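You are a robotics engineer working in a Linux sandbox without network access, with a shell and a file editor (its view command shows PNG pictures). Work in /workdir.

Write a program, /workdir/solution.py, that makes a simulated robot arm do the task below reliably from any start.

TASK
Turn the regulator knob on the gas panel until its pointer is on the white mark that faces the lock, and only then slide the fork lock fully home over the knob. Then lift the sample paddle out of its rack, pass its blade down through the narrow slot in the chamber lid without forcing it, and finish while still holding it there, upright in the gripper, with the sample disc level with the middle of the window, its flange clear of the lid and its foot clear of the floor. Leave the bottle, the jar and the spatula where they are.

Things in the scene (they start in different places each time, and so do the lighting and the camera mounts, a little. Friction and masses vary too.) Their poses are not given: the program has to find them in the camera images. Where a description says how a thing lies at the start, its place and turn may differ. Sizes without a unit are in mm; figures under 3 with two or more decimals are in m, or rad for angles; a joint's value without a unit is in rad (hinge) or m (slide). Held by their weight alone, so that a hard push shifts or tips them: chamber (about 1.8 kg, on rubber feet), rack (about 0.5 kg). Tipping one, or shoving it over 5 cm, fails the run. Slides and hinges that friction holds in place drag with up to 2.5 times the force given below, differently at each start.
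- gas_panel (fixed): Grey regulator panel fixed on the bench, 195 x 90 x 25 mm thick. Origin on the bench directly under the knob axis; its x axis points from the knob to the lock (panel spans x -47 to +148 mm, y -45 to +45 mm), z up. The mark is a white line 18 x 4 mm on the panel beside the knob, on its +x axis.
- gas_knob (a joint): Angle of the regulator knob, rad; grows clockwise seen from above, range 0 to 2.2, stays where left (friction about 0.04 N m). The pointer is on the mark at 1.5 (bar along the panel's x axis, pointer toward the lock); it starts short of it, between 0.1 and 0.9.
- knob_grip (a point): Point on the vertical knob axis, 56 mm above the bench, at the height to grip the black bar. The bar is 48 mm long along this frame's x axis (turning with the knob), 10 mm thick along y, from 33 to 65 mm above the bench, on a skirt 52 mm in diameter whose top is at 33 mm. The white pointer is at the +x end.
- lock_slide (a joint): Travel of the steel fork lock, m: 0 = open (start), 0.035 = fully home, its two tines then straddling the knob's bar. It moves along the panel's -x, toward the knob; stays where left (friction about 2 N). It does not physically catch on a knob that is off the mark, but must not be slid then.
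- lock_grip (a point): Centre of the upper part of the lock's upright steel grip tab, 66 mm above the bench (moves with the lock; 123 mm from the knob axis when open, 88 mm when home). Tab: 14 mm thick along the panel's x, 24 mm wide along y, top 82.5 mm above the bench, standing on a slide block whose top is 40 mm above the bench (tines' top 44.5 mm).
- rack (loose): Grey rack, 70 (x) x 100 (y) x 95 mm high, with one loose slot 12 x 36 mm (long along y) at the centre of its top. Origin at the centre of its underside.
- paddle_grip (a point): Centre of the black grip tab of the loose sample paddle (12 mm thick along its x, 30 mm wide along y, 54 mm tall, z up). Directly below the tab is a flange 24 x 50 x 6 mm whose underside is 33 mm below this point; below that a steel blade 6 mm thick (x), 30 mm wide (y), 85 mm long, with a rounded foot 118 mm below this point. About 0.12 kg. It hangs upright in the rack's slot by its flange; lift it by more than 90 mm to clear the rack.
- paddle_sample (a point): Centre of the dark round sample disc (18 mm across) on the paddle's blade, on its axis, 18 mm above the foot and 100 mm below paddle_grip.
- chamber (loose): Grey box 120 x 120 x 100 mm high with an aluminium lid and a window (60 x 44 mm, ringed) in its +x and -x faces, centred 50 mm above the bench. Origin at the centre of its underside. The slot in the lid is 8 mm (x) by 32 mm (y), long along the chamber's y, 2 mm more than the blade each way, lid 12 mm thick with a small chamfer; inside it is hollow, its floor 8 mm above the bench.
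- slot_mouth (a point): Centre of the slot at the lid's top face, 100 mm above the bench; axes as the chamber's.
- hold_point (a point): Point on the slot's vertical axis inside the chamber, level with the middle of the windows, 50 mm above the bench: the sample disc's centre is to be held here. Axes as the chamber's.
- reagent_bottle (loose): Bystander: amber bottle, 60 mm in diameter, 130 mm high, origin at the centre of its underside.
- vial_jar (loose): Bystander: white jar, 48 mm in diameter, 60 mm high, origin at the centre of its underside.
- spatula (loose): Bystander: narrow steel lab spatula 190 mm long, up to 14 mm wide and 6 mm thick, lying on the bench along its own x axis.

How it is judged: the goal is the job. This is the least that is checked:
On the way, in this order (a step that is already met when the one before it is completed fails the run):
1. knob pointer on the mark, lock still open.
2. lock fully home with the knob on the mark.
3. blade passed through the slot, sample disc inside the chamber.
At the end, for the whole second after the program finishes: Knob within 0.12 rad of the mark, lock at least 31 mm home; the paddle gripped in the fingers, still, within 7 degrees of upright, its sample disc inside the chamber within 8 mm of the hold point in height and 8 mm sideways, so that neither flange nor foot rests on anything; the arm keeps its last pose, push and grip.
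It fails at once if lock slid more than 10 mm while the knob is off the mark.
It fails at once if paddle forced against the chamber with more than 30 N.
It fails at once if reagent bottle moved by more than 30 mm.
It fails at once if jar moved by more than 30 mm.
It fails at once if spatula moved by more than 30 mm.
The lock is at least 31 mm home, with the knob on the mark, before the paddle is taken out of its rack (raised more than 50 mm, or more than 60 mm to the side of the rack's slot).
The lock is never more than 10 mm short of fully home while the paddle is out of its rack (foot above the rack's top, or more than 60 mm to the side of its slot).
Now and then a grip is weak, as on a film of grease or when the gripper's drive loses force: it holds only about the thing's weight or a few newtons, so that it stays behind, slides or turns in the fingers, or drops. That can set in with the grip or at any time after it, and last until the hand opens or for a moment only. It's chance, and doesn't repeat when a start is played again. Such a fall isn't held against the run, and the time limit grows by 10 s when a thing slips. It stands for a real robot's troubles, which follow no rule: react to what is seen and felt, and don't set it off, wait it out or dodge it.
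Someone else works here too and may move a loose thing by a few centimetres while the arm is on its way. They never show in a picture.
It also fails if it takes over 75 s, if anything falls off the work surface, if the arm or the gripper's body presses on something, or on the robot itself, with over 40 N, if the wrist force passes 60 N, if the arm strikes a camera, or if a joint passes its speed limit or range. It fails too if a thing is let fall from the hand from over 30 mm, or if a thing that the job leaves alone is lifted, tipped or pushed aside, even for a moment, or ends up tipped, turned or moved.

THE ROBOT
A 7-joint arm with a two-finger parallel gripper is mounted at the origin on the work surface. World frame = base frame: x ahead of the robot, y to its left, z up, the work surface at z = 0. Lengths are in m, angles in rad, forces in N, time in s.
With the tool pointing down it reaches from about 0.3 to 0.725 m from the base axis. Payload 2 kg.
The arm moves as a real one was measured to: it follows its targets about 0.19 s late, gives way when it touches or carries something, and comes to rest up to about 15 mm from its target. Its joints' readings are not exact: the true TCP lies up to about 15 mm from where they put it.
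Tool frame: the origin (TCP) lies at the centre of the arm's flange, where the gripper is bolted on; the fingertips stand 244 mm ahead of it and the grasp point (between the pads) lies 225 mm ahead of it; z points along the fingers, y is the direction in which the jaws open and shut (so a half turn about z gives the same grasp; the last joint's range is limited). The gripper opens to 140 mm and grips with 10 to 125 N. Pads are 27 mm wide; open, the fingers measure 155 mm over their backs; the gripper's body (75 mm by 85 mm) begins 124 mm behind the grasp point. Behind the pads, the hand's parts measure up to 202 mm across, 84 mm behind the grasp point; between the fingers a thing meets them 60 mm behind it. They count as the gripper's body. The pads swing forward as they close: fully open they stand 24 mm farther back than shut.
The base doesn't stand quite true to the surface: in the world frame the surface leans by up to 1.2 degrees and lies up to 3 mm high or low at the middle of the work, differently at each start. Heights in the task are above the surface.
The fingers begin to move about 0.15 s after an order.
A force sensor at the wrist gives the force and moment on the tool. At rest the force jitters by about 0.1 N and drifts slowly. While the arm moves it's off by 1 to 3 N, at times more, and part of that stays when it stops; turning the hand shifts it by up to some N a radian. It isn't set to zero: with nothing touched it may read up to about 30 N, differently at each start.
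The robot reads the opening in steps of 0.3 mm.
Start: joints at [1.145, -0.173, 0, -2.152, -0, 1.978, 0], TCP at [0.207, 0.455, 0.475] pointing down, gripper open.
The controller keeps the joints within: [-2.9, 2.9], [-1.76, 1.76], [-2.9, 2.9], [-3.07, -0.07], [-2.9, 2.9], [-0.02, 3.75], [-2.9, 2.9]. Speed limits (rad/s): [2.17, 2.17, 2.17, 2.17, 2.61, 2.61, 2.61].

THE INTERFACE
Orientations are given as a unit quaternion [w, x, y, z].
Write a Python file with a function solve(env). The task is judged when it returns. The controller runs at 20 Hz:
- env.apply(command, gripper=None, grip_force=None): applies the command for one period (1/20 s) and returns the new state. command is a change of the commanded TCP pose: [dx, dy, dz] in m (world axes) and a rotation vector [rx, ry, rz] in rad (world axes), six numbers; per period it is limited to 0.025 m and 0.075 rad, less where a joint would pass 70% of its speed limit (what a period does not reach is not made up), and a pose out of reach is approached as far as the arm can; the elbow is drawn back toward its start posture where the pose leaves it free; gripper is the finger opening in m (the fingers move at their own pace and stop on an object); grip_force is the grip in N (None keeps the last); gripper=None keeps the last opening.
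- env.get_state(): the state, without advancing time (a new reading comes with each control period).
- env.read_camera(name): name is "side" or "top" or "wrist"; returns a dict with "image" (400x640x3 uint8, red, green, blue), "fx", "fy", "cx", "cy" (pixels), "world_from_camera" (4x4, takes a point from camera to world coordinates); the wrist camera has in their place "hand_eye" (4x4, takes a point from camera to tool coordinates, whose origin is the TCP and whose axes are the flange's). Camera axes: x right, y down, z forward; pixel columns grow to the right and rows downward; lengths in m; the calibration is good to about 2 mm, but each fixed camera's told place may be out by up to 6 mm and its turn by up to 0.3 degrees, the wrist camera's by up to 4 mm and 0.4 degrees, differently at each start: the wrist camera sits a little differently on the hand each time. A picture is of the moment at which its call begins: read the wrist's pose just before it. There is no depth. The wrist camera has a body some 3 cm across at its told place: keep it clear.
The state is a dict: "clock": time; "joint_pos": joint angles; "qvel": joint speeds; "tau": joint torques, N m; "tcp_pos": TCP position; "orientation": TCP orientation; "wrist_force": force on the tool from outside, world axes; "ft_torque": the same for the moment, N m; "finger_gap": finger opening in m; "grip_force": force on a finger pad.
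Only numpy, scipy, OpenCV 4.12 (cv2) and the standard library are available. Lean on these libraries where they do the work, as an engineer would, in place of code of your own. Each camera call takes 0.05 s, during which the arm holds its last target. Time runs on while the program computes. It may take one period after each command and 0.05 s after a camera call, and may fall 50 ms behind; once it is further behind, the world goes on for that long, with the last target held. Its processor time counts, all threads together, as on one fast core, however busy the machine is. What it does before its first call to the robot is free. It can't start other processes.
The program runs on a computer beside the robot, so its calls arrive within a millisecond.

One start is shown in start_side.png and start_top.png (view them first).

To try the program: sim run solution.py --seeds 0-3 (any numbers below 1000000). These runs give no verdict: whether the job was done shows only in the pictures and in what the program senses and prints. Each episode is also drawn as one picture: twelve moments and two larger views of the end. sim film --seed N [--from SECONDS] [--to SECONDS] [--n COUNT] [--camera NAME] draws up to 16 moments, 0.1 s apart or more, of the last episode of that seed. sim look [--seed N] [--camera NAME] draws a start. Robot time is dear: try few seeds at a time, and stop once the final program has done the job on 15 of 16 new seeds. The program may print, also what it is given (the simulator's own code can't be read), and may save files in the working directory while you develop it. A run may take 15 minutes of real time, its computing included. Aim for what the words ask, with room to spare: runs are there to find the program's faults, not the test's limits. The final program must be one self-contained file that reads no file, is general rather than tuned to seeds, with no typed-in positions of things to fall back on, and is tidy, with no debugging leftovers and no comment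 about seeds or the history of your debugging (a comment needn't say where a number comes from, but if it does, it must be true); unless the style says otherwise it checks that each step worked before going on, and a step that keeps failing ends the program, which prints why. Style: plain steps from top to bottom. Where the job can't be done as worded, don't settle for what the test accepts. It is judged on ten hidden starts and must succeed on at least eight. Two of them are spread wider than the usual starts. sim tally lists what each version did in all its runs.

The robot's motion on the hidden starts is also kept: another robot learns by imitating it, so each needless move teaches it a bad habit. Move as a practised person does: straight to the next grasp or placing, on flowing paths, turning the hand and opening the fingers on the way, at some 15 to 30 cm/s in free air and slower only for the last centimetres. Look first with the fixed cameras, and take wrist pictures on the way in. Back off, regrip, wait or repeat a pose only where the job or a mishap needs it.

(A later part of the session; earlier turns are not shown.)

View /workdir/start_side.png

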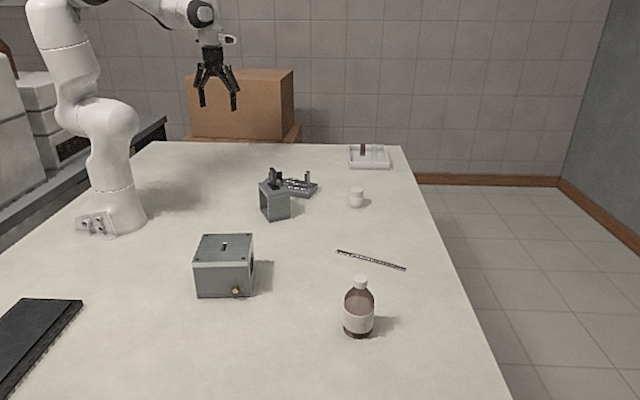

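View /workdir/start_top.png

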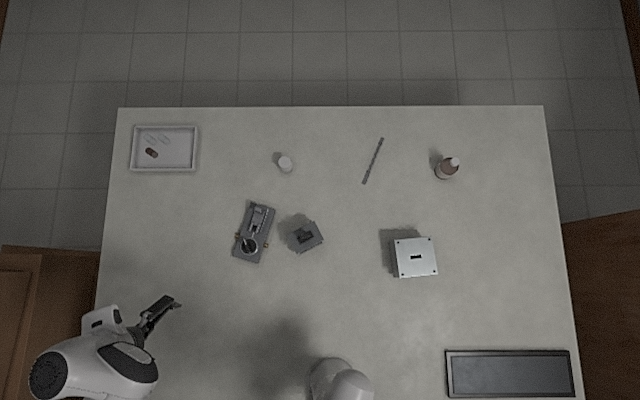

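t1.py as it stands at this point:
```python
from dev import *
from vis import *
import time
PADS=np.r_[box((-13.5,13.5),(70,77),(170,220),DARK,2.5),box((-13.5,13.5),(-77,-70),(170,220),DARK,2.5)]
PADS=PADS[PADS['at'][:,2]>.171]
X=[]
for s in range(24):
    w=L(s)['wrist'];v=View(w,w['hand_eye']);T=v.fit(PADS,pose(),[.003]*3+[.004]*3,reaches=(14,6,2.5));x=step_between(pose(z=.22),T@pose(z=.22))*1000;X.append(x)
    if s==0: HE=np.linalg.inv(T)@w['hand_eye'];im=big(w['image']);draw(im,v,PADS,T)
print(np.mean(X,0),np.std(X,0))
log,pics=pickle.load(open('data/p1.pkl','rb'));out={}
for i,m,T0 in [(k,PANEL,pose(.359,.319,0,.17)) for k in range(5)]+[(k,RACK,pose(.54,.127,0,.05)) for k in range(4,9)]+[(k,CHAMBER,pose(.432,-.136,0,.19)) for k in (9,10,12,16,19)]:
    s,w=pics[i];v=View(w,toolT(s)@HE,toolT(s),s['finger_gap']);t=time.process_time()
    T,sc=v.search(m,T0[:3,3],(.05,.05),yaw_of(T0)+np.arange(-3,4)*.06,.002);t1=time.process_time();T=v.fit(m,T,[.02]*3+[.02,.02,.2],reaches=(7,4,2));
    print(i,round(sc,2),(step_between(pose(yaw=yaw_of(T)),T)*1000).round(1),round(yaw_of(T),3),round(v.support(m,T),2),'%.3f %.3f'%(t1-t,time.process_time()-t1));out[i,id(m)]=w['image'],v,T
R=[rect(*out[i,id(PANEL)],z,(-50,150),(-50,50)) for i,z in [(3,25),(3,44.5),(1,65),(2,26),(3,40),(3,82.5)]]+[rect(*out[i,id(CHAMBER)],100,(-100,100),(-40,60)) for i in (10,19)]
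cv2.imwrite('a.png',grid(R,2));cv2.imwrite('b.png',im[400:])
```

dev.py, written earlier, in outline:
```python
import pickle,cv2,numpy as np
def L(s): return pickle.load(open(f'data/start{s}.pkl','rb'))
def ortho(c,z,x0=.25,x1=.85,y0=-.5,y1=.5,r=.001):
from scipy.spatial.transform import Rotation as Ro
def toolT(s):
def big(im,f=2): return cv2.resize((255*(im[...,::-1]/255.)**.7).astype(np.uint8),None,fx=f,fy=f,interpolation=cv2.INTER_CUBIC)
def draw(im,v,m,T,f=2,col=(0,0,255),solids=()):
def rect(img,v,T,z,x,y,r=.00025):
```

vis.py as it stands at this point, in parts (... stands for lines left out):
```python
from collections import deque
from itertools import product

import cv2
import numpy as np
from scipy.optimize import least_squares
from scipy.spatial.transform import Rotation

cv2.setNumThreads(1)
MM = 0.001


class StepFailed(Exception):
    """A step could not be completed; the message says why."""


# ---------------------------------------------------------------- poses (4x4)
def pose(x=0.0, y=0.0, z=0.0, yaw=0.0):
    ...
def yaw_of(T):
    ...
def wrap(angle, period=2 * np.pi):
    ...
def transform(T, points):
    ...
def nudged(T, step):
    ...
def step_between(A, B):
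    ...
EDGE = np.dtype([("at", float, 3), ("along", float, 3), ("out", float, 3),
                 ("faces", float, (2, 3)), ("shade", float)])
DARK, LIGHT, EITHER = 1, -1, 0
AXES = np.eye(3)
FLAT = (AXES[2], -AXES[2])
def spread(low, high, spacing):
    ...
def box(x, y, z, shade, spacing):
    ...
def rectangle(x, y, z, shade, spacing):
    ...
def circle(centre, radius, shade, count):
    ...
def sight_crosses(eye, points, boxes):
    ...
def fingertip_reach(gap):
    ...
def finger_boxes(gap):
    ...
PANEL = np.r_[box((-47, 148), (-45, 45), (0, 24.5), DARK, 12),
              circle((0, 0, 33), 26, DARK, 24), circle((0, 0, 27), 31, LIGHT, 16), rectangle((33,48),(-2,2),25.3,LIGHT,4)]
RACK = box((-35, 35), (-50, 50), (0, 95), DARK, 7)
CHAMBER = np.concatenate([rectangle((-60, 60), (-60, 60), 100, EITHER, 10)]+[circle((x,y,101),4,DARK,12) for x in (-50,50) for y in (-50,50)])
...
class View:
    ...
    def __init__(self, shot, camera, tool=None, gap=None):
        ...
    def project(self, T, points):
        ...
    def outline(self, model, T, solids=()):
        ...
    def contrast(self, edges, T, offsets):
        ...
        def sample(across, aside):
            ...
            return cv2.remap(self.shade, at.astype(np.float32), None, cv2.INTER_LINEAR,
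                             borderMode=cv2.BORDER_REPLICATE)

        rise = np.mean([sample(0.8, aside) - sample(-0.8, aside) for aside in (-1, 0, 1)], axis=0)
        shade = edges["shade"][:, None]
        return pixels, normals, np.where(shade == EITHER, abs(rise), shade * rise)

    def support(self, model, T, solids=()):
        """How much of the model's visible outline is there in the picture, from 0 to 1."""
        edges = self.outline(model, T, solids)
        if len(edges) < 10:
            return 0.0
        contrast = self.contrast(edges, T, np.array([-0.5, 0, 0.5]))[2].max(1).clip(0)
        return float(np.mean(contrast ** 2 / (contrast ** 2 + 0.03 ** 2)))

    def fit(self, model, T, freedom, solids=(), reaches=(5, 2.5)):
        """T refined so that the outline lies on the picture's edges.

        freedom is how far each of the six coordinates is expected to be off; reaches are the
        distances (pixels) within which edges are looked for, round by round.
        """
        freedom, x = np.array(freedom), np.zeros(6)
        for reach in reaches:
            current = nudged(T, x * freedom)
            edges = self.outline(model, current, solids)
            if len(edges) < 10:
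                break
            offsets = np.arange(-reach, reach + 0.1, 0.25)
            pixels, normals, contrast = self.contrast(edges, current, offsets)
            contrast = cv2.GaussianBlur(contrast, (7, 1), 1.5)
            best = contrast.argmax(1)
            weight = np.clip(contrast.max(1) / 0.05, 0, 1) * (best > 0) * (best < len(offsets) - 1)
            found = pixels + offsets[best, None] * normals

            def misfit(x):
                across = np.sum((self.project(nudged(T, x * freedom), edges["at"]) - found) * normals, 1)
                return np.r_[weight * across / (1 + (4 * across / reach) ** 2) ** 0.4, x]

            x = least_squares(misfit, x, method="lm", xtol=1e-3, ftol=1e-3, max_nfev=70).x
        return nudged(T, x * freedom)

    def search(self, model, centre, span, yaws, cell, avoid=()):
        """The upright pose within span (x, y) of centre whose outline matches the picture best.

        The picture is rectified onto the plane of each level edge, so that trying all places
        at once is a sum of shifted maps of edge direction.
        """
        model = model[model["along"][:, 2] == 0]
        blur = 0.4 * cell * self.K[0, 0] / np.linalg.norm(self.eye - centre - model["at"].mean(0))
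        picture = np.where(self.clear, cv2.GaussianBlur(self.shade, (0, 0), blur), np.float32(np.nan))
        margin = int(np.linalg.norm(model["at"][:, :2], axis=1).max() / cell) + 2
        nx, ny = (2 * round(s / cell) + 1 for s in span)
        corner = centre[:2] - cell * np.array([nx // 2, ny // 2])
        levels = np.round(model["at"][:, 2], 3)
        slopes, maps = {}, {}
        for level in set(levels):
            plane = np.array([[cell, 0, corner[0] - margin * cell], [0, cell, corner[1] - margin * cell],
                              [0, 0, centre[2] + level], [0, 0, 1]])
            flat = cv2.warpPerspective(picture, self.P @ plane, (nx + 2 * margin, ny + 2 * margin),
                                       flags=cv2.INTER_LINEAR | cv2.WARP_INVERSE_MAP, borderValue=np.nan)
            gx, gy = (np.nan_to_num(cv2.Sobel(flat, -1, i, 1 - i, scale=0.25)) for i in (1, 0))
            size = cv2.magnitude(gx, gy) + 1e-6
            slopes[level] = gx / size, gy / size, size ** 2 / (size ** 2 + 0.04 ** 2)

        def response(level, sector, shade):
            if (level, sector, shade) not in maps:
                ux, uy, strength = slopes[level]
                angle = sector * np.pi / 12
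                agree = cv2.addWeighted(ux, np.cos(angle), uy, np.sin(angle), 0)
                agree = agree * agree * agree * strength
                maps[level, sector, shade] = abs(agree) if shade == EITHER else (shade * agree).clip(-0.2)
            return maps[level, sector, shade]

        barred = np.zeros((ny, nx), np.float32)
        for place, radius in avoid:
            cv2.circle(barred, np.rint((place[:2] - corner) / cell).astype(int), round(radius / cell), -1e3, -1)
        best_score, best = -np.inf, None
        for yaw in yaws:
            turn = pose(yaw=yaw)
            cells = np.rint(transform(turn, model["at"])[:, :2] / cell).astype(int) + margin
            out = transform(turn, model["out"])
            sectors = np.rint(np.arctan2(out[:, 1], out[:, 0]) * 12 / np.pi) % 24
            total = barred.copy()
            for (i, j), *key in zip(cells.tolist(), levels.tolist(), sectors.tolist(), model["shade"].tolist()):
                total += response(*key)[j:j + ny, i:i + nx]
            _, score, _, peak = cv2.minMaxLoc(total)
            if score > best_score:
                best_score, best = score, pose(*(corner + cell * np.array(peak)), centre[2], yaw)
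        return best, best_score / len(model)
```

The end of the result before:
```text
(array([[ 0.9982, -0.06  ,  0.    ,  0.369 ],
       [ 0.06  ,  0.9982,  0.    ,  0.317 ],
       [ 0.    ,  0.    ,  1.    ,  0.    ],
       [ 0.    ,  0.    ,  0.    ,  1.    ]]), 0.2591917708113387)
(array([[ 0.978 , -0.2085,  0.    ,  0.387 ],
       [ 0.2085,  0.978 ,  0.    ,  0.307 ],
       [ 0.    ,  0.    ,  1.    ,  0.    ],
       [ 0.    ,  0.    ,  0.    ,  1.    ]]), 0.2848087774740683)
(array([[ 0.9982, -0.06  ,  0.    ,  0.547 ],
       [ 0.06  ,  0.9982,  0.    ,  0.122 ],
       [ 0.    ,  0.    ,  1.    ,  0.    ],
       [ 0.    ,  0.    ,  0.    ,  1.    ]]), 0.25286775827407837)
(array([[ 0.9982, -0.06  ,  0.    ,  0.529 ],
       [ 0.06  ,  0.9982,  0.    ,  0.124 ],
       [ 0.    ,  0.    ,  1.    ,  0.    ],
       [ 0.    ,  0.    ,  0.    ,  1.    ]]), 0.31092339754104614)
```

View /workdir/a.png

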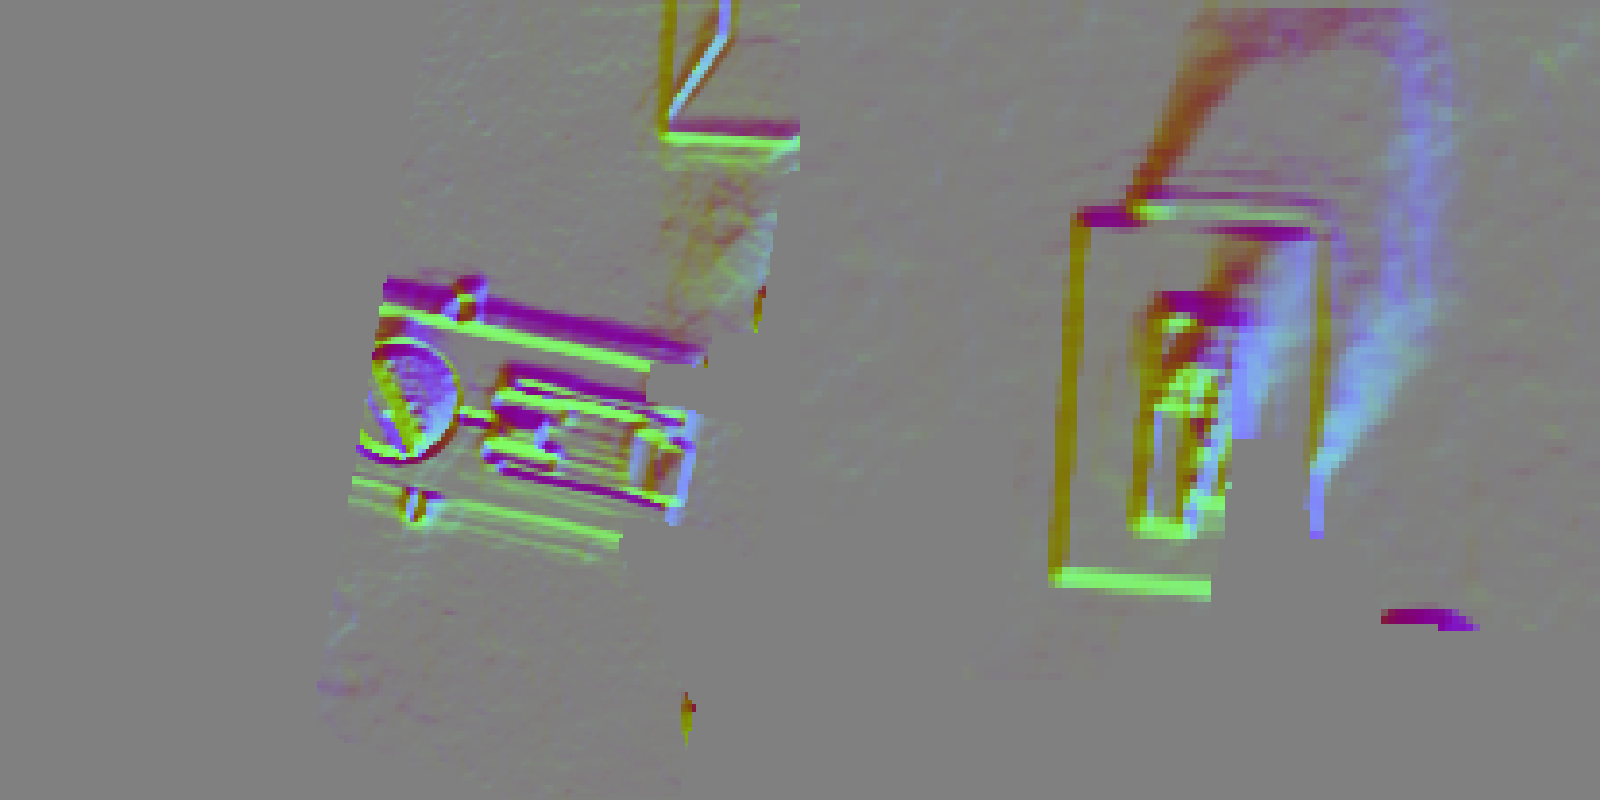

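```bash
cd /workdir; python3 - <<'E'
s=open('vis.py').read()
a=s.index('#MODELS');b=s.index('#END')
s=s[:a]+'''#MODELS
def shifted(model, T):
    out = model.copy()
    out["at"] = transform(T, model["at"])
    for field in ("along", "out", "faces"):
        out[field] = model[field] @ T[:3, :3].T
    return out


OPEN_PADS = np.r_[box((-12.75, 12.75), (70, 77), (180, 216.6), DARK, 2),
                  box((-12.75, 12.75), (-77, -70), (180, 216.6), DARK, 2)]
OPEN_PADS = OPEN_PADS[OPEN_PADS["at"][:, 2] > 0.181]
PANEL = np.r_[rectangle((-47, 148), (-45, 45), 24, EITHER, 9),
              circle((0, 0, 33), 26, DARK, 32),
              circle((0, 0, 27), 31, LIGHT, 20),
              rectangle((32, 50), (-2, 2), 25.3, LIGHT, 4)]
POINTER = rectangle((6, 24), (-1.8, 1.8), 65.3, LIGHT, 1.5)
LOCK = np.r_[rectangle((50, 84), (8.5, 16.5), 44.5, EITHER, 3),
             rectangle((50, 84), (-16.5, -8.5), 44.5, EITHER, 3),
             rectangle((116, 130), (-12, 12), 82.5, EITHER, 3)]
PADDLE = np.r_[box((-6, 6), (-15, 15), (-27, 27), DARK, 3), box((-12, 12), (-25, 25), (-33, -27), DARK, 2)]
PADDLE_CORE = [((-5.5, 5.5), (-14.5, 14.5), (-28, 26.5)), ((-11.5, 11.5), (-24.5, 24.5), (-32.5, -27.5))]
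RACK = np.r_[rectangle((-35, 35), (-50, 50), 95, EITHER, 6),
             rectangle((-12, 12), (-25, 25), 99, DARK, 6)]
CHAMBER = np.concatenate([rectangle((-60, 60), (-60, 60), 100, EITHER, 12),
                          rectangle((-6, 6), (-18, 18), 100, DARK, 4),
                          *(circle((x, y, 101), 3.9, DARK, 14) for x, y in product((-50, 50), repeat=2))])
'''+s[b:]
s=s.replace('''        picture = np.where(self.clear, cv2.GaussianBlur(self.shade, (0, 0), blur), np.float32(np.nan))
''','''        crisp = cv2.GaussianBlur(self.shade, (0, 0), blur) - cv2.GaussianBlur(self.shade, (0, 0), 2 + 3 * blur)
        picture = np.where(self.clear, crisp, np.float32(np.nan))
''').replace("0.04 ** 2","0.025 ** 2")
open('vis.py','w').write(s)
s=open('t1.py').read().replace("X=[]","X=[];PADS=OPEN_PADS");open('t1.py','w').write(s)
E
python3 t1.py
cat > t3.py <<'E'
from dev import *
from vis import *
import time
O=[]
for s in range(24):
    w=L(s)['top'];t=time.process_time();v=View(w,w['world_from_camera']);av=[];im=big(w['image'],2);o=''
    for m,per,r in [(PANEL,360,.08),(CHAMBER,180,.08),(RACK,180,0)]:
        T,sc=v.search(m,np.array([.5,0,0]),(.33,.55),np.radians(np.arange(-per/2,per/2,6)),.003,av)
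        T=v.fit(m,T,[.01,.01,.002,0,0,.1],reaches=(2,1.5));av.append((transform(T,m['at'].mean(0)),r));draw(im,v,m,T)
        o+='%.2f %.2f (%.3f %.3f %4.0f) | '%(sc,v.support(m,T),T[0,3],T[1,3],np.degrees(yaw_of(T)))
    print(s,o,'%.2f'%(time.process_time()-t));O.append(cv2.resize(im[280:620,330:950],None,fx=.75,fy=.75,interpolation=cv2.INTER_AREA))
cv2.imwrite('b.png',grid(O,4))
E
python3 t3.py
```

View /workdir/a.png

View /workdir/b.png

```text
[ 0.8894 -0.273   0.0446  0.8219  0.0427  1.6557] [1.5433 1.4639 1.6646 1.5163 0.6806 2.1297]
0 0.46 [370.6 319.1   6.4   1.1   6.4  -0. ] 0.228 0.84 0.022 0.008
1 0.37 [368.5 320.4   6.4   1.7  -2.7   0. ] 0.239 0.84 0.013 0.007
2 0.38 [368.5 319.    7.7  -7.6  -0.1   0. ] 0.223 0.83 0.013 0.008
3 0.48 [369.6 316.8   6.5  -2.3 -17.1  -0. ] 0.212 0.87 0.013 0.009
4 0.65 [373.3 315.4   4.7   0.3 -16.3  -0. ] 0.211 0.87 0.013 0.007
4 0.5 [542.9 133.8  28.    3.7  -9.8   0. ] 0.065 0.66 0.004 0.010
5 0.52 [549.5 118.9   9.8  -0.9  -9.3  -0. ] 0.068 0.77 0.004 0.006
6 0.45 [545.9 119.2  16.2  -0.2  -2.7  -0. ] 0.089 0.73 0.005 0.007
7 0.53 [547.8 121.4   8.8   0.9  -1.4   0. ] 0.066 0.82 0.005 0.007
8 0.56 [548.8 120.3   9.2  -0.4   1.2   0. ] 0.065 0.77 0.004 0.006
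9 0.67 [ 438.2 -145.9    5.1    1.    -3.9    0. ] 0.201 0.95 0.006 0.007
10 0.65 [ 437.4 -145.2    5.7   -1.6    0.     0. ] 0.203 0.95 0.006 0.007
12 0.63 [ 437.5 -145.1    5.7    0.7   -1.2    0. ] 0.203 0.95 0.006 0.007
16 0.64 [ 437.8 -144.9    5.5    1.7   -3.8    0. ] 0.202 0.95 0.007 0.007
19 0.39 [ 436.3 -144.2    3.1   -8.1    3.5    0. ] 0.205 0.92 0.007 0.006
0 0.71 0.93 (0.358 0.322   12) | 0.79 0.97 (0.432 -0.137   11) | 0.72 0.88 (0.540 0.128    4) |  0.43
1 0.68 0.84 (0.449 0.330    5) | 0.75 0.95 (0.527 -0.206   -4) | 0.68 0.88 (0.516 0.112  -10) |  0.36
2 0.59 0.84 (0.462 0.352   -7) | 0.70 0.91 (0.564 -0.221  -23) | 0.75 0.92 (0.557 0.000  -20) |  0.38
3 0.65 0.87 (0.467 0.285   29) | 0.76 0.91 (0.564 -0.363  -18) | 0.79 0.90 (0.498 -0.047    6) |  0.36
4 0.58 0.83 (0.468 0.212   -8) | 0.67 0.92 (0.589 -0.329  -17) | 0.76 0.90 (0.622 0.002    7) |  0.38
5 0.67 0.89 (0.405 0.178   11) | 0.82 0.94 (0.536 0.003  -24) | 0.72 0.92 (0.402 -0.148  -16) |  0.37
6 0.63 0.80 (0.547 0.247  -13) | 0.58 0.90 (0.652 -0.087   -9) | 0.66 0.79 (0.520 -0.179   18) |  0.38
7 0.61 0.82 (0.492 0.383  -20) | 0.68 0.91 (0.528 -0.263   17) | 0.79 0.93 (0.566 -0.053  -31) |  0.36
8 0.65 0.87 (0.344 0.405   46) | 0.75 0.94 (0.664 -0.092   -7) | 0.71 0.87 (0.440 -0.213    9) |  0.36
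9 0.61 0.87 (0.503 0.347    4) | 0.59 0.92 (0.450 -0.026   21) | 0.54 0.60 (0.257 0.548   40) |  0.37
10 0.57 0.78 (0.448 0.278   12) | 0.79 0.96 (0.547 -0.260   18) | 0.69 0.86 (0.425 -0.098  -32) |  0.38
11 0.62 0.77 (0.349 0.375  -14) | 0.71 0.91 (0.459 0.134  -19) | 0.66 0.81 (0.510 -0.332    1) |  0.36
12 0.62 0.76 (0.486 0.327   -6) | 0.72 0.99 (0.485 -0.305  -20) | 0.80 0.92 (0.555 -0.115   11) |  0.36
13 0.66 0.88 (0.539 0.328  -24) | 0.65 0.88 (0.647 -0.179  -26) | 0.71 0.89 (0.531 -0.002   -8) |  0.36
14 0.55 0.76 (0.399 0.185   34) | 0.77 0.89 (0.601 0.075   11) | 0.78 0.95 (0.449 -0.187  -33) |  0.36
15 0.53 0.77 (0.351 0.265  -10) | 0.67 0.91 (0.497 0.084   -8) | 0.74 0.88 (0.406 -0.279   -6) |  0.38
16 0.58 0.72 (0.484 0.322  -18) | 0.83 0.97 (0.548 -0.268   18) | 0.71 0.81 (0.433 0.092   41) |  0.38
17 0.61 0.83 (0.458 0.291    7) | 0.69 0.87 (0.429 -0.073    6) | 0.70 0.83 (0.508 -0.347    7) |  0.38
18 0.59 0.81 (0.419 0.334    4) | 0.62 0.91 (0.488 -0.050    4) | 0.74 0.90 (0.446 -0.256   29) |  0.37
19 0.55 0.69 (0.527 0.320  -10) | 0.70 0.92 (0.578 0.012    2) | 0.77 0.92 (0.517 -0.231   13) |  0.38
20 0.60 0.79 (0.422 0.294   25) | 0.72 0.94 (0.433 0.058   25) | 0.69 0.85 (0.559 -0.202  -19) |  0.39
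21 0.58 0.79 (0.529 0.320  -16) | 0.59 0.86 (0.453 0.079  -20) | 0.78 0.94 (0.557 -0.270   -6) |  0.40
22 0.60 0.81 (0.380 0.285   30) | 0.77 0.91 (0.516 0.077   17) | 0.75 0.93 (0.422 -0.356  -47) |  0.38
23 0.60 0.83 (0.375 0.390    5) | 0.62 0.98 (0.571 -0.278  -15) | 0.81 0.94 (0.461 -0.052  -18) |  0.40
```

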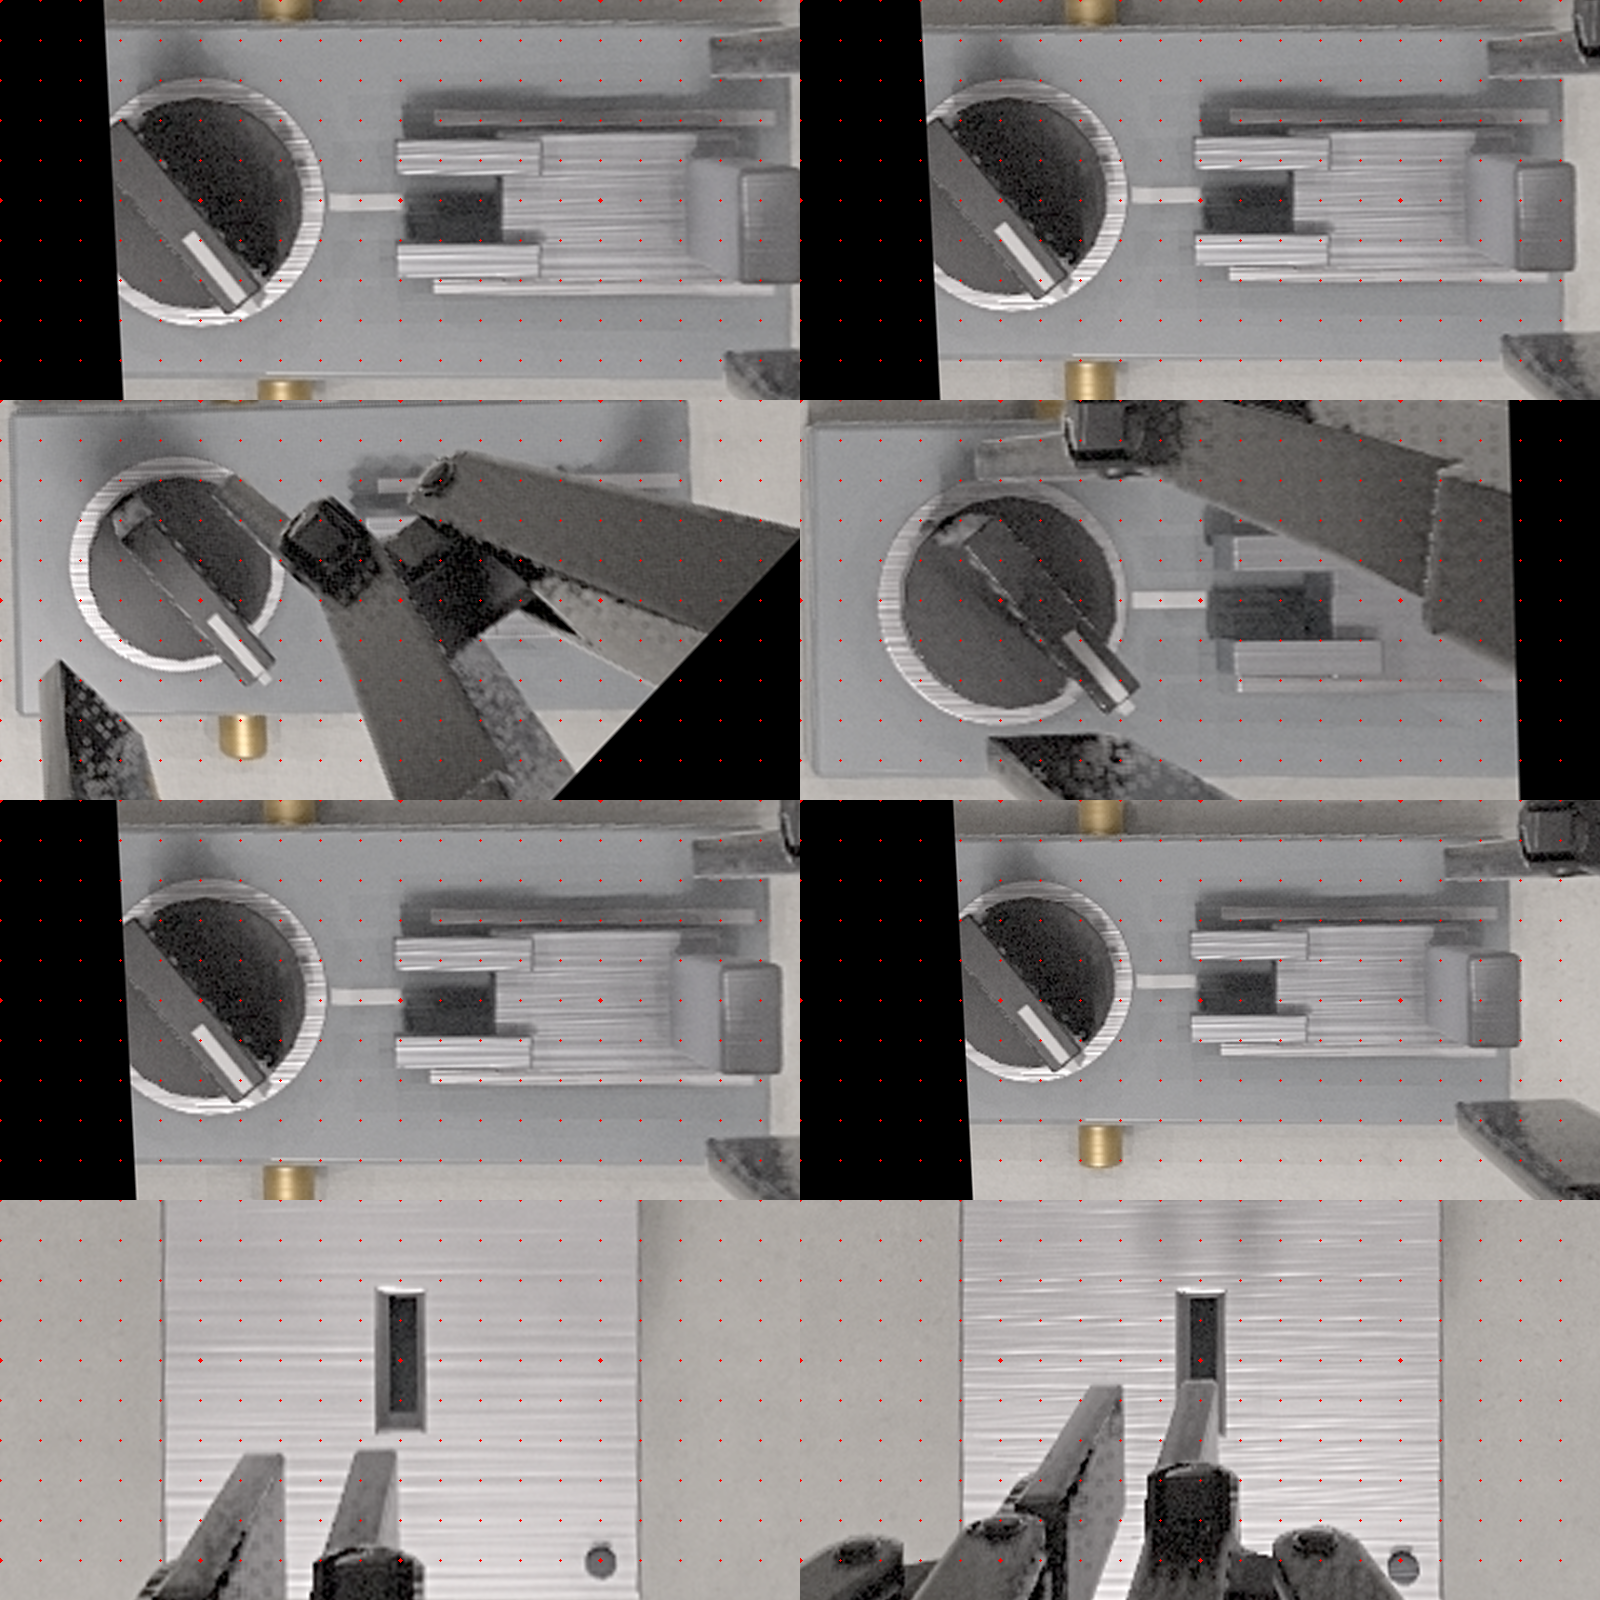

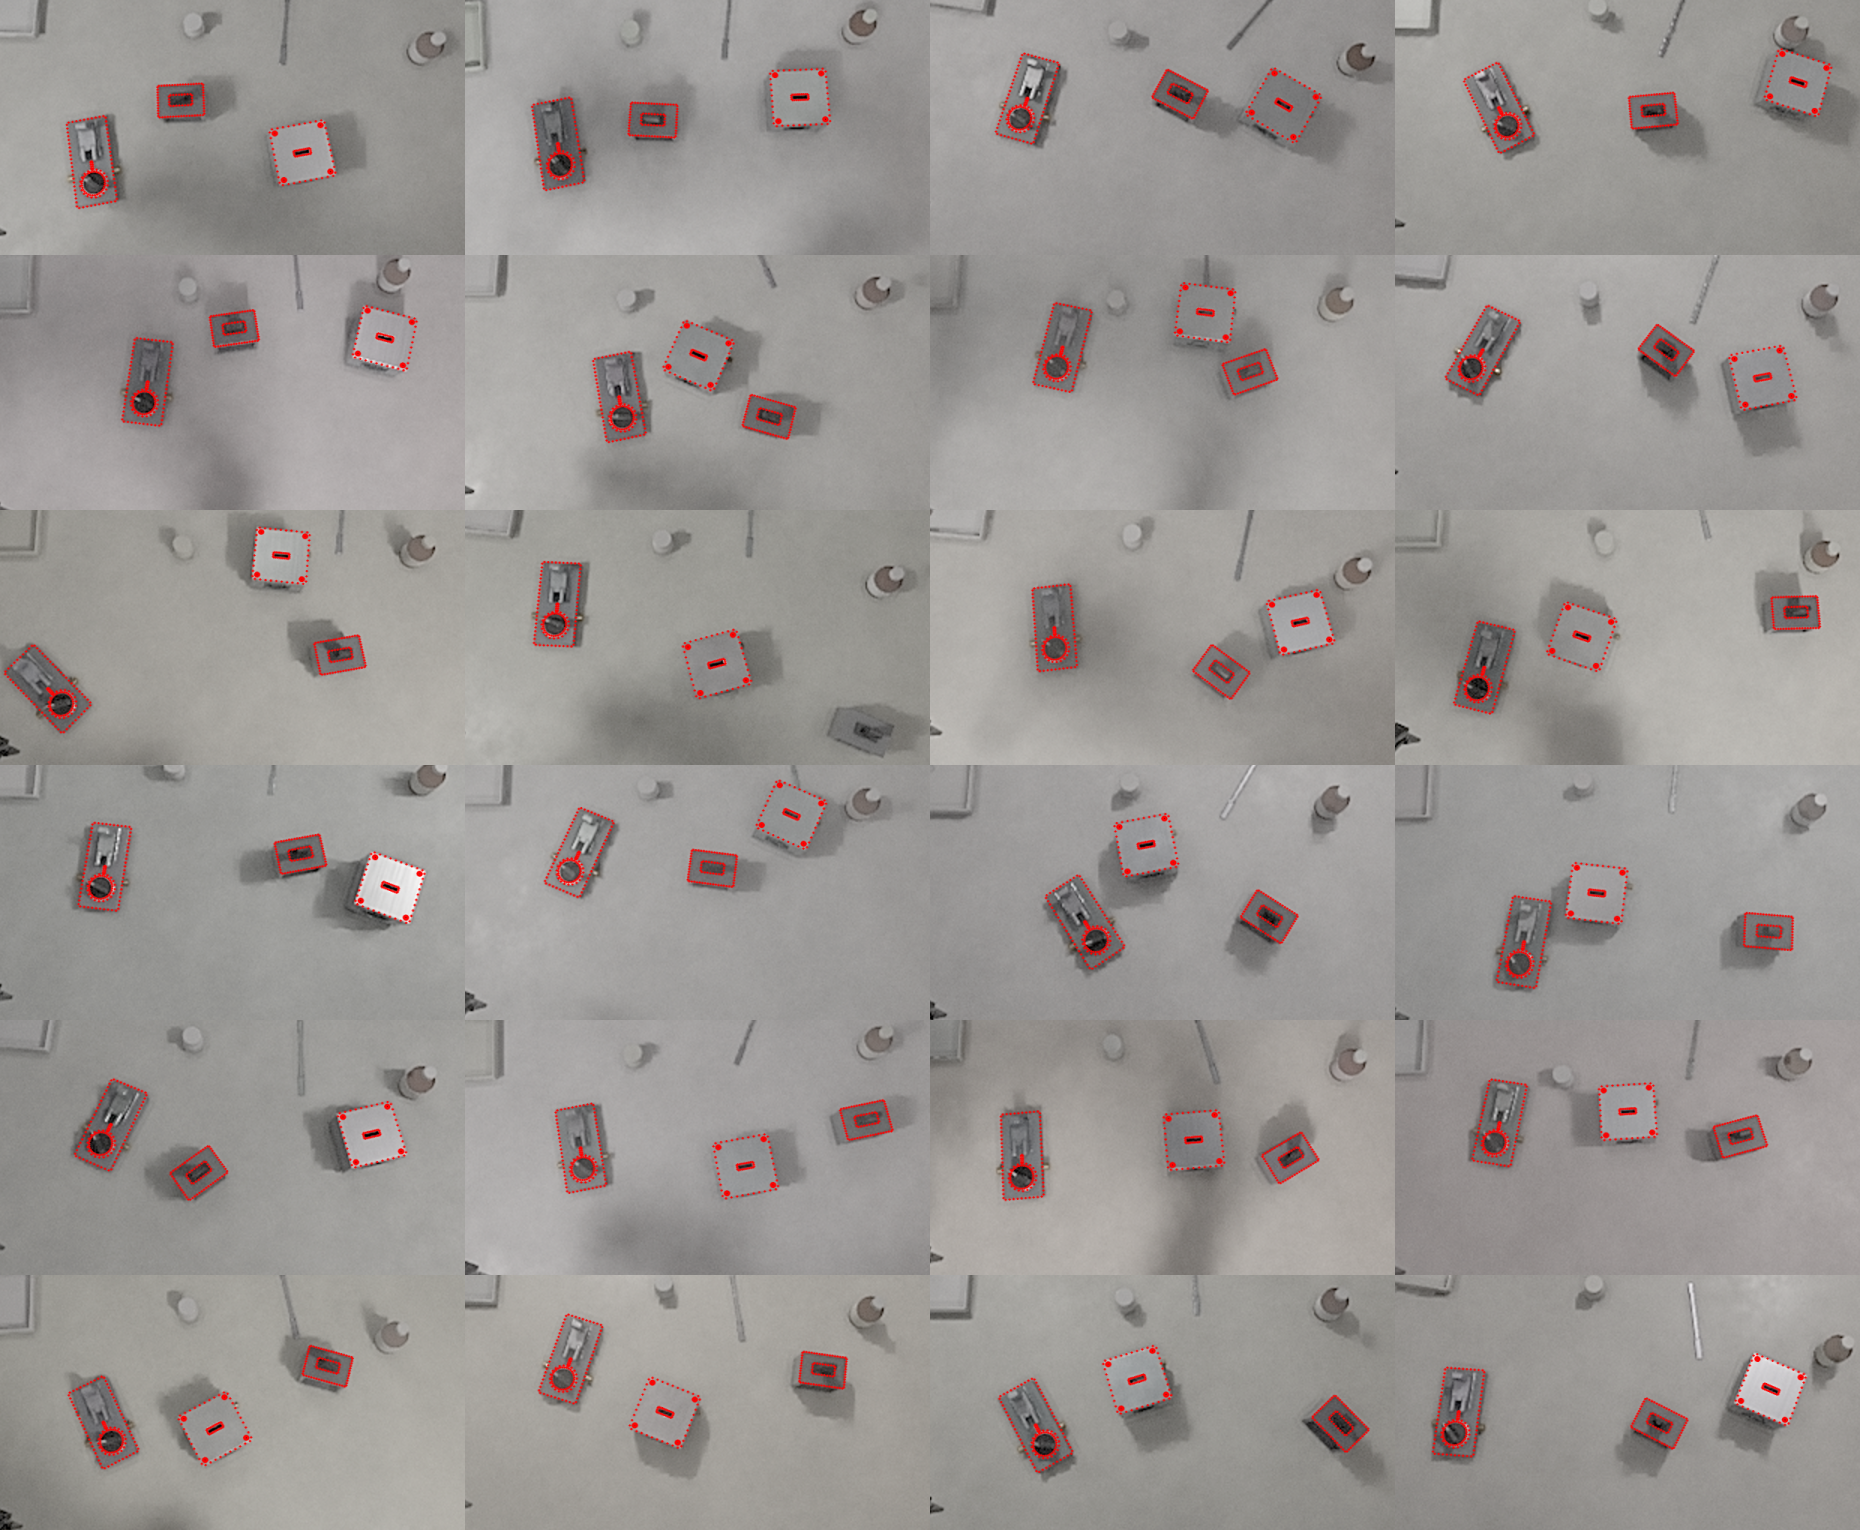

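```bash
cd /workdir; python3 - <<'E'
s=open('vis.py').read()
s=s.replace("rectangle((-35, 35), (-50, 50), 95, EITHER, 6),","box((-35, 35), (-50, 50), (0, 95), EITHER, 7),").replace("99, DARK, 6)","99, DARK, 4)")
s=s.replace("(50, 84), (8.5, 16.5)","(49, 83), (8, 16)").replace("(50, 84), (-16.5, -8.5)","(49, 83), (-16, -8)").replace("(6, 24), (-1.8, 1.8)","(5, 23), (-1.9, 1.9)")
s=s.replace("best = contrast.argmax(1)","best = (contrast / (1 + (1.5 * offsets / reach) ** 2)).argmax(1)")
open('vis.py','w').write(s)
E
cat > ctl.py <<'E'


# ---------------------------------------------------------------- things

class Thing:
    """A thing on the bench: found in the top picture, then followed with the wrist camera."""

    def __init__(self, name, model, top, symmetry, avoid):
        self.name, self.model = name, model
        yaws = np.arange(-symmetry / 2, symmetry / 2, np.radians(6))
        T, _ = top.search(model, WORK_CENTRE, WORK_SPAN, yaws, 0.003, avoid)
        self.T = top.fit(model, T, (0.01, 0.01, 0, 0, 0, 0.1), reaches=(2, 1.5))
        if top.support(model, self.T) < 0.5:
            raise StepFailed(f"the top camera does not show the {name}")
        self.footprint = transform(self.T, model["at"].mean(0)), 0.08
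        self.seen = False
        self.misses = 0

    def at(self, x=0.0, y=0.0, z=0.0, yaw=0.0):
        """The upright pose at a point of the thing."""
        return pose(*transform(self.T, np.array([x, y, z])), yaw_of(self.T) + yaw)

    def look(self, view):
        """Update the pose from a wrist picture; says whether the thing was recognised."""
        if len(view.outline(self.model, self.T)) < 0.25 * len(self.model):
            return False
        freedom = (0.02, 0.02, 0.01, 0.01, 0.01, 0.2)
        yaws = yaw_of(self.T) + 0.07 * np.arange(-4, 5)
        found, _ = view.search(self.model, self.T[:3, 3], (0.07, 0.07), yaws, 0.002)
        fits = [view.fit(self.model, T, freedom) for T in (self.T, found)]
        supports = [view.support(self.model, T) for T in fits]
        pick = int(supports[1] > supports[0] + 0.02)
        self.seen = supports[pick] > 0.6
        if self.seen:
            self.T = fits[pick]
        return self.seen


class Panel(Thing):
    """The gas panel, with the knob's angle short of the mark and the lock's travel."""

    def __init__(self, top, avoid):
        super().__init__("gas panel", PANEL, top, 2 * np.pi, avoid)
        self.knob = self.read_knob(top)

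    def read(self, view, model, placing, values, step):
        for _ in range(2):
            scores = [view.support(model, self.T @ placing(v), level=0.15) for v in values]
            best = values[np.argmax(scores)]
            values = best + step * np.linspace(-0.6, 0.6, 7)
        return best, max(scores)

    def read_knob(self, view):
        return self.read(view, POINTER, lambda a: pose(yaw=a), np.arange(-0.7, 1.55, 0.06), 0.06)[0]

    def read_lock(self, view):
        return self.read(view, LOCK, lambda d: pose(x=-d), np.arange(-0.003, 0.04, 0.001), 0.001)[0]

    def look(self, view):
        if not super().look(view):
            return False
        self.knob = self.read_knob(view)
        return True


class Rack(Thing):
    """The rack, with the pose of the paddle that hangs loosely in it."""

    def __init__(self, top, avoid):
        super().__init__("rack", RACK, top, np.pi, avoid)
        self.paddle = self.at(z=PADDLE_HANG)

    def look(self, view):
        if not super().look(view):
            return False
        self.paddle = view.fit(PADDLE, self.at(z=PADDLE_HANG), (0.003, 0.003, 0, 0, 0, 0.1), PADDLE_CORE, (6, 4, 2))
        return True


# ---------------------------------------------------------------- the arm

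def jacobian(joints):
    T, axes, origins = np.eye(4), [], []
    for (a, d, twist), angle in zip(LINKS, joints):
        T = T @ nudged(np.eye(4), (a, 0, 0, twist * np.pi / 2, 0, 0)) @ pose(z=d, yaw=angle)
        axes.append(T[:3, 2])
        origins.append(T[:3, 3])
    return np.hstack([np.cross(axes, T[:3, 3] - origins), axes]).T


def mean_pose(poses, weights=None):
    T = np.average(poses, axis=0, weights=weights)
    u, _, vt = np.linalg.svd(T[:3, :3])
    T[:3, :3] = u @ vt
    return T


class Arm:
    """Moves the hand (origin between the pads, z up when the fingers point down) on smooth paths.

    A lead point runs straight from goal to goal; its moving average is the path, so corners are
    rounded and moves flow into each other. Joint friction is offset in advance, and the error that
    remains is integrated away.
    """

    def __init__(self, env):
        self.env, self.state = env, env.get_state()
        self.target, self.lead = self.tool, self.hand
        self.leads = deque([self.lead] * 6, maxlen=6)
        self.path = deque([self.lead] * len(LAG), maxlen=len(LAG))
        self.forces = deque([self.state["wrist_force"]], maxlen=8)
        self.trim, self.slack = np.zeros(6), np.zeros(7)
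        self.aim = self.tool
        self.gains, self.tip = FREE, np.zeros(3)
        self.opening = self.grip_force = None
        self.picture_time = self.command_time = -np.inf

        shot = env.read_camera("wrist")
        view = View(shot, shot["hand_eye"])
        pads = view.fit(OPEN_PADS, pose(), [0.003] * 3 + [0.003] * 3, reaches=(16, 8, 4, 2))
        self.hand_eye = np.linalg.inv(pads) @ shot["hand_eye"]

    @property
    def tool(self):
        T = pose(*self.state["tcp_pos"])
        T[:3, :3] = Rotation.from_quat(self.state["orientation"], scalar_first=True).as_matrix()
        return T

    @property
    def hand(self):
        return self.tool @ TOOL_HAND

    @property
    def gap(self):
        return self.state["finger_gap"]

    def picture(self):
        self.state = self.env.get_state()
        self.picture_time = self.state["clock"]
        return View(self.env.read_camera("wrist"), self.tool @ self.hand_eye, self.tool, self.gap)

    def force_gauge(self):
        """A function that gives the change of the wrist force from now on."""
        zero = np.mean(self.forces, axis=0)
        return lambda: self.state["wrist_force"] - zero

    def error(self, goal):
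        """Shift of the working tip and turn of the hand that are still needed to be at goal."""
        tip = pose(*self.tip)
        return step_between(self.hand @ tip, goal @ tip)

    def tick(self, goal=None, speed=SLOW, look=None):
        """One control period toward goal(); says whether the lead point is there."""
        if look and self.state["clock"] - self.picture_time > PICTURE_INTERVAL:
            look(self.picture())
        self.state = self.env.get_state()
        late = self.state["clock"] - self.command_time > 1.5 * PERIOD
        self.command_time = self.state["clock"]
        if late:
            self.path.appendleft(self.path[0])
        for _ in range(1 + late):
            step = step_between(self.lead, goal() if goal else self.lead)
            periods = max(np.linalg.norm(step[:3]) / speed, np.linalg.norm(step[3:]) / TURN_SPEED) / PERIOD
            self.lead = nudged(self.lead, step / max(periods, 1))
            self.leads.append(self.lead)

        expected = mean_pose(self.path, LAG)
        behind = step_between(expected, self.path[0])
        calm = 1 / (1 + np.sum((behind / ([0.015] * 3 + [0.08] * 3)) ** 2))
        self.trim = np.clip(self.trim + calm * PERIOD * self.gains * self.error(expected), -TRIM_LIMIT, TRIM_LIMIT)
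        self.path.appendleft(mean_pose(self.leads))

        aim = nudged(self.path[0] @ TOOL_HAND, self.trim)
        J = jacobian(self.state["joint_pos"])
        self.slack = np.clip(self.slack + 3 * np.linalg.pinv(J) @ step_between(self.aim, aim), -STICTION, STICTION)
        self.aim = aim
        command = step_between(self.target, nudged(aim, J @ self.slack))
        command /= max(1, np.linalg.norm(command[:3]) / 0.024, np.linalg.norm(command[3:]) / 0.074,
                       np.max(abs(np.linalg.pinv(J) @ command) / JOINT_STEP))
        self.target = nudged(self.target, command)
        self.state = self.env.apply(command, self.opening, self.grip_force)
        self.forces.append(self.state["wrist_force"])
        return periods <= 1

    def halt(self):
        """Give up the rest of the path and stay where the hand is."""
        self.lead = pose(*self.hand[:3, 3] - self.lead[:3, 3]) @ self.lead
        self.leads.extend([self.lead] * len(self.leads))

    def move(self, goal, speed, look=None, stop=None, within=None):
        """Head for goal(); False if stop() cut the move short.

        Without `within` this returns while the hand is still under way, so that the next move
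        flows on from it; with it, once the hand has come that close or has had time to.
        """
        waited = 0
        while True:
            waited += self.tick(goal, speed, look)
            if stop and stop():
                self.halt()
                return False
            if waited and within is None:
                return True
            if waited > len(self.leads):
                error = self.error(goal())
                if waited > 30 or np.linalg.norm(error[:3]) < within and abs(error[5]) < 0.02:
                    return True

    def grip(self, force):
        """Close the fingers and return the gap at which they stop."""
        self.opening, self.grip_force, self.gains = 0.0, force, HELD
        gaps = [self.gap]
        while len(gaps) < 30 and (len(gaps) < 6 or gaps[-3] - gaps[-1] > 0.0005):
            self.tick()
            gaps.append(self.gap)
        return self.gap

    def release(self, opening):
        self.opening = opening
        for _ in range(30):
            self.tick()
            if self.gap > opening - 0.008:
                break
        self.gains = FREE


# ---------------------------------------------------------------- the steps

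def raised(T, height):
    return pose(z=height) @ T


def confirm(arm, thing, goal=None):
    """Return a wrist picture in which the thing is recognised."""
    for _ in range(8):
        view = arm.picture()
        if thing.look(view):
            return view
        arm.tick(goal)
    raise StepFailed(f"the wrist camera does not find the {thing.name}")


def reach_down(arm, thing, goal, height):
    """Bring the open fingers over goal() and down to it, correcting the aim on the way."""
    def above():
        return raised(goal(), height)

    for _ in range(TRIES):
        arm.move(above, FAST, thing.look)
        if not thing.seen:
            confirm(arm, thing)
            arm.move(above, FAST, thing.look)
        force, planned = arm.force_gauge(), goal()

        def trouble():
            return force()[2] > 10 or np.linalg.norm(step_between(planned, goal())[:2]) > 0.01

        if arm.move(goal, SLOW, thing.look, trouble, within=0.002):
            return
        back = raised(arm.lead, above()[2, 3] - arm.lead[2, 3])
        arm.move(lambda: back, SLOW, thing.look)
    raise StepFailed(f"the fingers do not get down to the {thing.name}")


def turn_knob(arm, panel):
    arm.opening = KNOB_OPENING
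    reach_down(arm, panel, lambda: panel.at(z=KNOB_HEIGHT, yaw=panel.knob), 0.05)
    for _ in range(TRIES):
        arm.grip(40)
        on_mark = panel.at(z=KNOB_HEIGHT)
        arm.move(lambda: on_mark, SLOW, within=0.01)
        arm.release(LOCK_OPENING)
        confirm(arm, panel)
        if abs(panel.knob) < 0.06:
            return
        arm.move(lambda: panel.at(z=KNOB_HEIGHT, yaw=panel.knob), SLOW, within=0.002)
    raise StepFailed("the knob's pointer does not come onto the mark")


def slide_lock(arm, panel):
    travel = 0.0
    arm.move(lambda: panel.at(x=0.04, z=LOCK_HEIGHT + 0.003), MEDIUM)
    for _ in range(TRIES):
        arm.move(lambda: panel.at(x=LOCK_OPEN - travel, z=LOCK_HEIGHT), MEDIUM, panel.look, within=0.003)
        arm.grip(40)
        force = arm.force_gauge()
        beyond = panel.at(x=LOCK_OPEN - LOCK_TRAVEL - 0.03, z=LOCK_HEIGHT)
        arm.move(lambda: beyond, 0.05, stop=lambda: force() @ panel.T[:3, 0] > 9)
        arm.release(LOCK_OPENING)
        travel = panel.read_lock(confirm(arm, panel))
        print('lock', travel, panel.knob)
        if travel > LOCK_TRAVEL - 0.002:
            return
    raise StepFailed("the lock does not slide home")


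def solve(env):
    shot = env.read_camera("top")
    top = View(shot, shot["world_from_camera"])
    arm = Arm(env)
    robot = [(arm.hand[:3, 3] + (arm.hand[:3, 3] - top.eye) * 0.2, 0.12), (np.zeros(3), 0.25)]
    panel = Panel(top, robot)
    chamber = Thing("chamber", CHAMBER, top, np.pi, robot + [panel.footprint])
    rack = Rack(top, robot + [panel.footprint, chamber.footprint])
    turn_knob(arm, panel)
    slide_lock(arm, panel)

    side = min((-np.pi / 2, np.pi / 2), key=lambda s: abs(yaw_of(rack.T) + s - np.arctan2(rack.T[1, 3], rack.T[0, 3])))
    up = raised(arm.lead, 0.09)
    arm.move(lambda: up, FAST)
    arm.opening = KNOB_OPENING
    reach_down(arm, rack, lambda: rack.paddle @ pose(yaw=side), 0.08)
    print(arm.grip(60))
    up = raised(arm.lead, 0.135)
    arm.move(lambda: up, MEDIUM, lambda v: None)
    arm.gains, arm.tip = FREE, np.array([0, 0, -0.118])
    goal = lambda h: lambda: raised(chamber.at(z=0.1, yaw=side), 0.118 + h)
    arm.move(goal(0.04), FAST, chamber.look)
    arm.move(goal(0.008), 0.06, chamber.look, within=0.001)
    force = arm.force_gauge()
    if arm.move(goal(-0.02), 0.03, chamber.look, lambda: force()[2] > 6):
        arm.gains = HELD + [0, 0, 3, 0, 0, 0]
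        arm.move(goal(-0.068), 0.06, lambda v: None, lambda: force()[2] > 8, within=0.002)
    arm.picture()
E
cat > const.py <<'E'
PERIOD = 0.05
TRIES = 4

# The scene (m).
WORK_CENTRE, WORK_SPAN = np.array([0.48, 0, 0]), (0.3, 0.56)
KNOB_HEIGHT = 0.061
LOCK_HEIGHT, LOCK_OPEN, LOCK_TRAVEL = 0.072, 0.123, 0.035
PADDLE_HANG = 0.128
KNOB_OPENING, LOCK_OPENING = 0.05, 0.056

# Motion.
FAST, MEDIUM, SLOW, TURN_SPEED = 0.24, 0.16, 0.08, 1.1
PICTURE_INTERVAL = 0.24
FREE = np.array([3, 3, 3, 1.5, 1.5, 3])
HELD = np.array([0, 0, 0, 0, 0, 3])
TRIM_LIMIT = np.array([0.025] * 3 + [0.06] * 3)

# The robot.
TOOL_HAND = np.array([[1, 0, 0, 0], [0, -1, 0, 0], [0, 0, -1, 0.225], [0, 0, 0, 1]])
LINKS = [(0, 0.333, 0), (0, 0, -1), (0, 0.316, 1), (0.0825, 0, 1), (-0.0825, 0.384, -1), (0, 0, 1), (0.088, 0.107, 1)]
STICTION = np.array([0.001, 0.0025, 0.001, 0.007, 0.012, 0.018, 0.007])
JOINT_STEP = 0.62 * PERIOD * np.array([2.17] * 4 + [2.61] * 3)
LAG = (0, 0.12, 0.2, 0.2, 0.17, 0.12, 0.08, 0.06, 0.05)
E
cat > harness.py <<'E'

import pickle as _pk, traceback as _tb
_solve=solve
class _Env:
    def __init__(s,e): s.e=e;s.log=[];s.pics=[];s.ev=[];s.arm=None
    def get_state(s): return s.e.get_state()
    def apply(s,c,g=None,f=None):
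        st=s.e.apply(c,g,f);a=s.arm;s.log.append(dict(st,cmd=np.array(c),g=g,ref=a.path[0],exp=list(a.path),trim=a.trim.copy(),tip=a.tip));return st
    def read_camera(s,n):
        st=s.e.get_state();r=s.e.read_camera(n);s.pics.append((n,st,r));return r
def solve(env):
    E=_Env(env);ai=Arm.__init__;tl=Thing.look
    def init(s,e): E.arm=s;ai(s,e)
    def look(s,v,*a):
        r=tl(s,v,*a);E.ev.append((len(E.pics)-1,s.name,r,s.T.copy()));return r
    Arm.__init__=init;Thing.look=look
    try: _solve(E)
    except Exception: print(_tb.format_exc())
    finally:
        try:
            for n in ('wrist','side','top'): E.read_camera(n)
        except BaseException: pass
        tag="%08x"%(int(abs(E.pics[0][2]['world_from_camera'][0][3])*1e9)%2**32);print('TAG',tag)
        _pk.dump(dict(log=E.log,pics=E.pics,ev=E.ev,he=E.arm.hand_eye),open(f'/workdir/data/r_{tag}.pkl','wb'))
E
cat > run.sh <<'E'
cd /workdir
cat solution.py harness.py > logged.py
sim run logged.py --seeds $1 | tee last.log | tee -a all.log
python3 - <<'P'
import re,os
for blk in re.split(r'(?m)^(?=seed \d+:)',open('last.log').read()):
    m=re.match(r'seed (\d+):.*?TAG (\w+)',blk,re.S)
    if m: os.rename(f'data/r_{m[2]}.pkl',f'data/run{m[1]}.pkl')
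P
E
python3 - <<'E'
s=open('vis.py').read().replace("MM = 0.001\n","MM = 0.001\n"+open('const.py').read())+open('ctl.py').read()
s=s.replace("def support(self, model, T, solids=()):","def support(self, model, T, solids=(), level=0.03):").replace("0.03 ** 2","level ** 2").replace("#MODELS\n","").replace("#END\n","")
open('solution.py','w').write(s)
E
bash run.sh 0-1
```

```text
seed 0: ran (21.03 s, 0.48 s of it while the program computed)
  peaks (forces smoothed over 0.04 s; joint_speed as a share of its limit): {'wrist_N': 9.78, 'joint_speed': 0.56}
  printed:
    lock 0.036199999999999996 0.020000000000000684
    0.010428
    TAG 143533e9
seed 1: ran (21.52 s, 0.38 s of it while the program computed)
  peaks (forces smoothed over 0.04 s; joint_speed as a share of its limit): {'wrist_N': 9.59, 'joint_speed': 0.57}
  printed:
    lock 0.0366 0.008000000000000684
    0.010428
    TAG 1557c848
seed 0 drawn, picture: /workdir/pics/film_27_0.png
seed 1 drawn, picture: /workdir/pics/film_27_1.png
2 run
```

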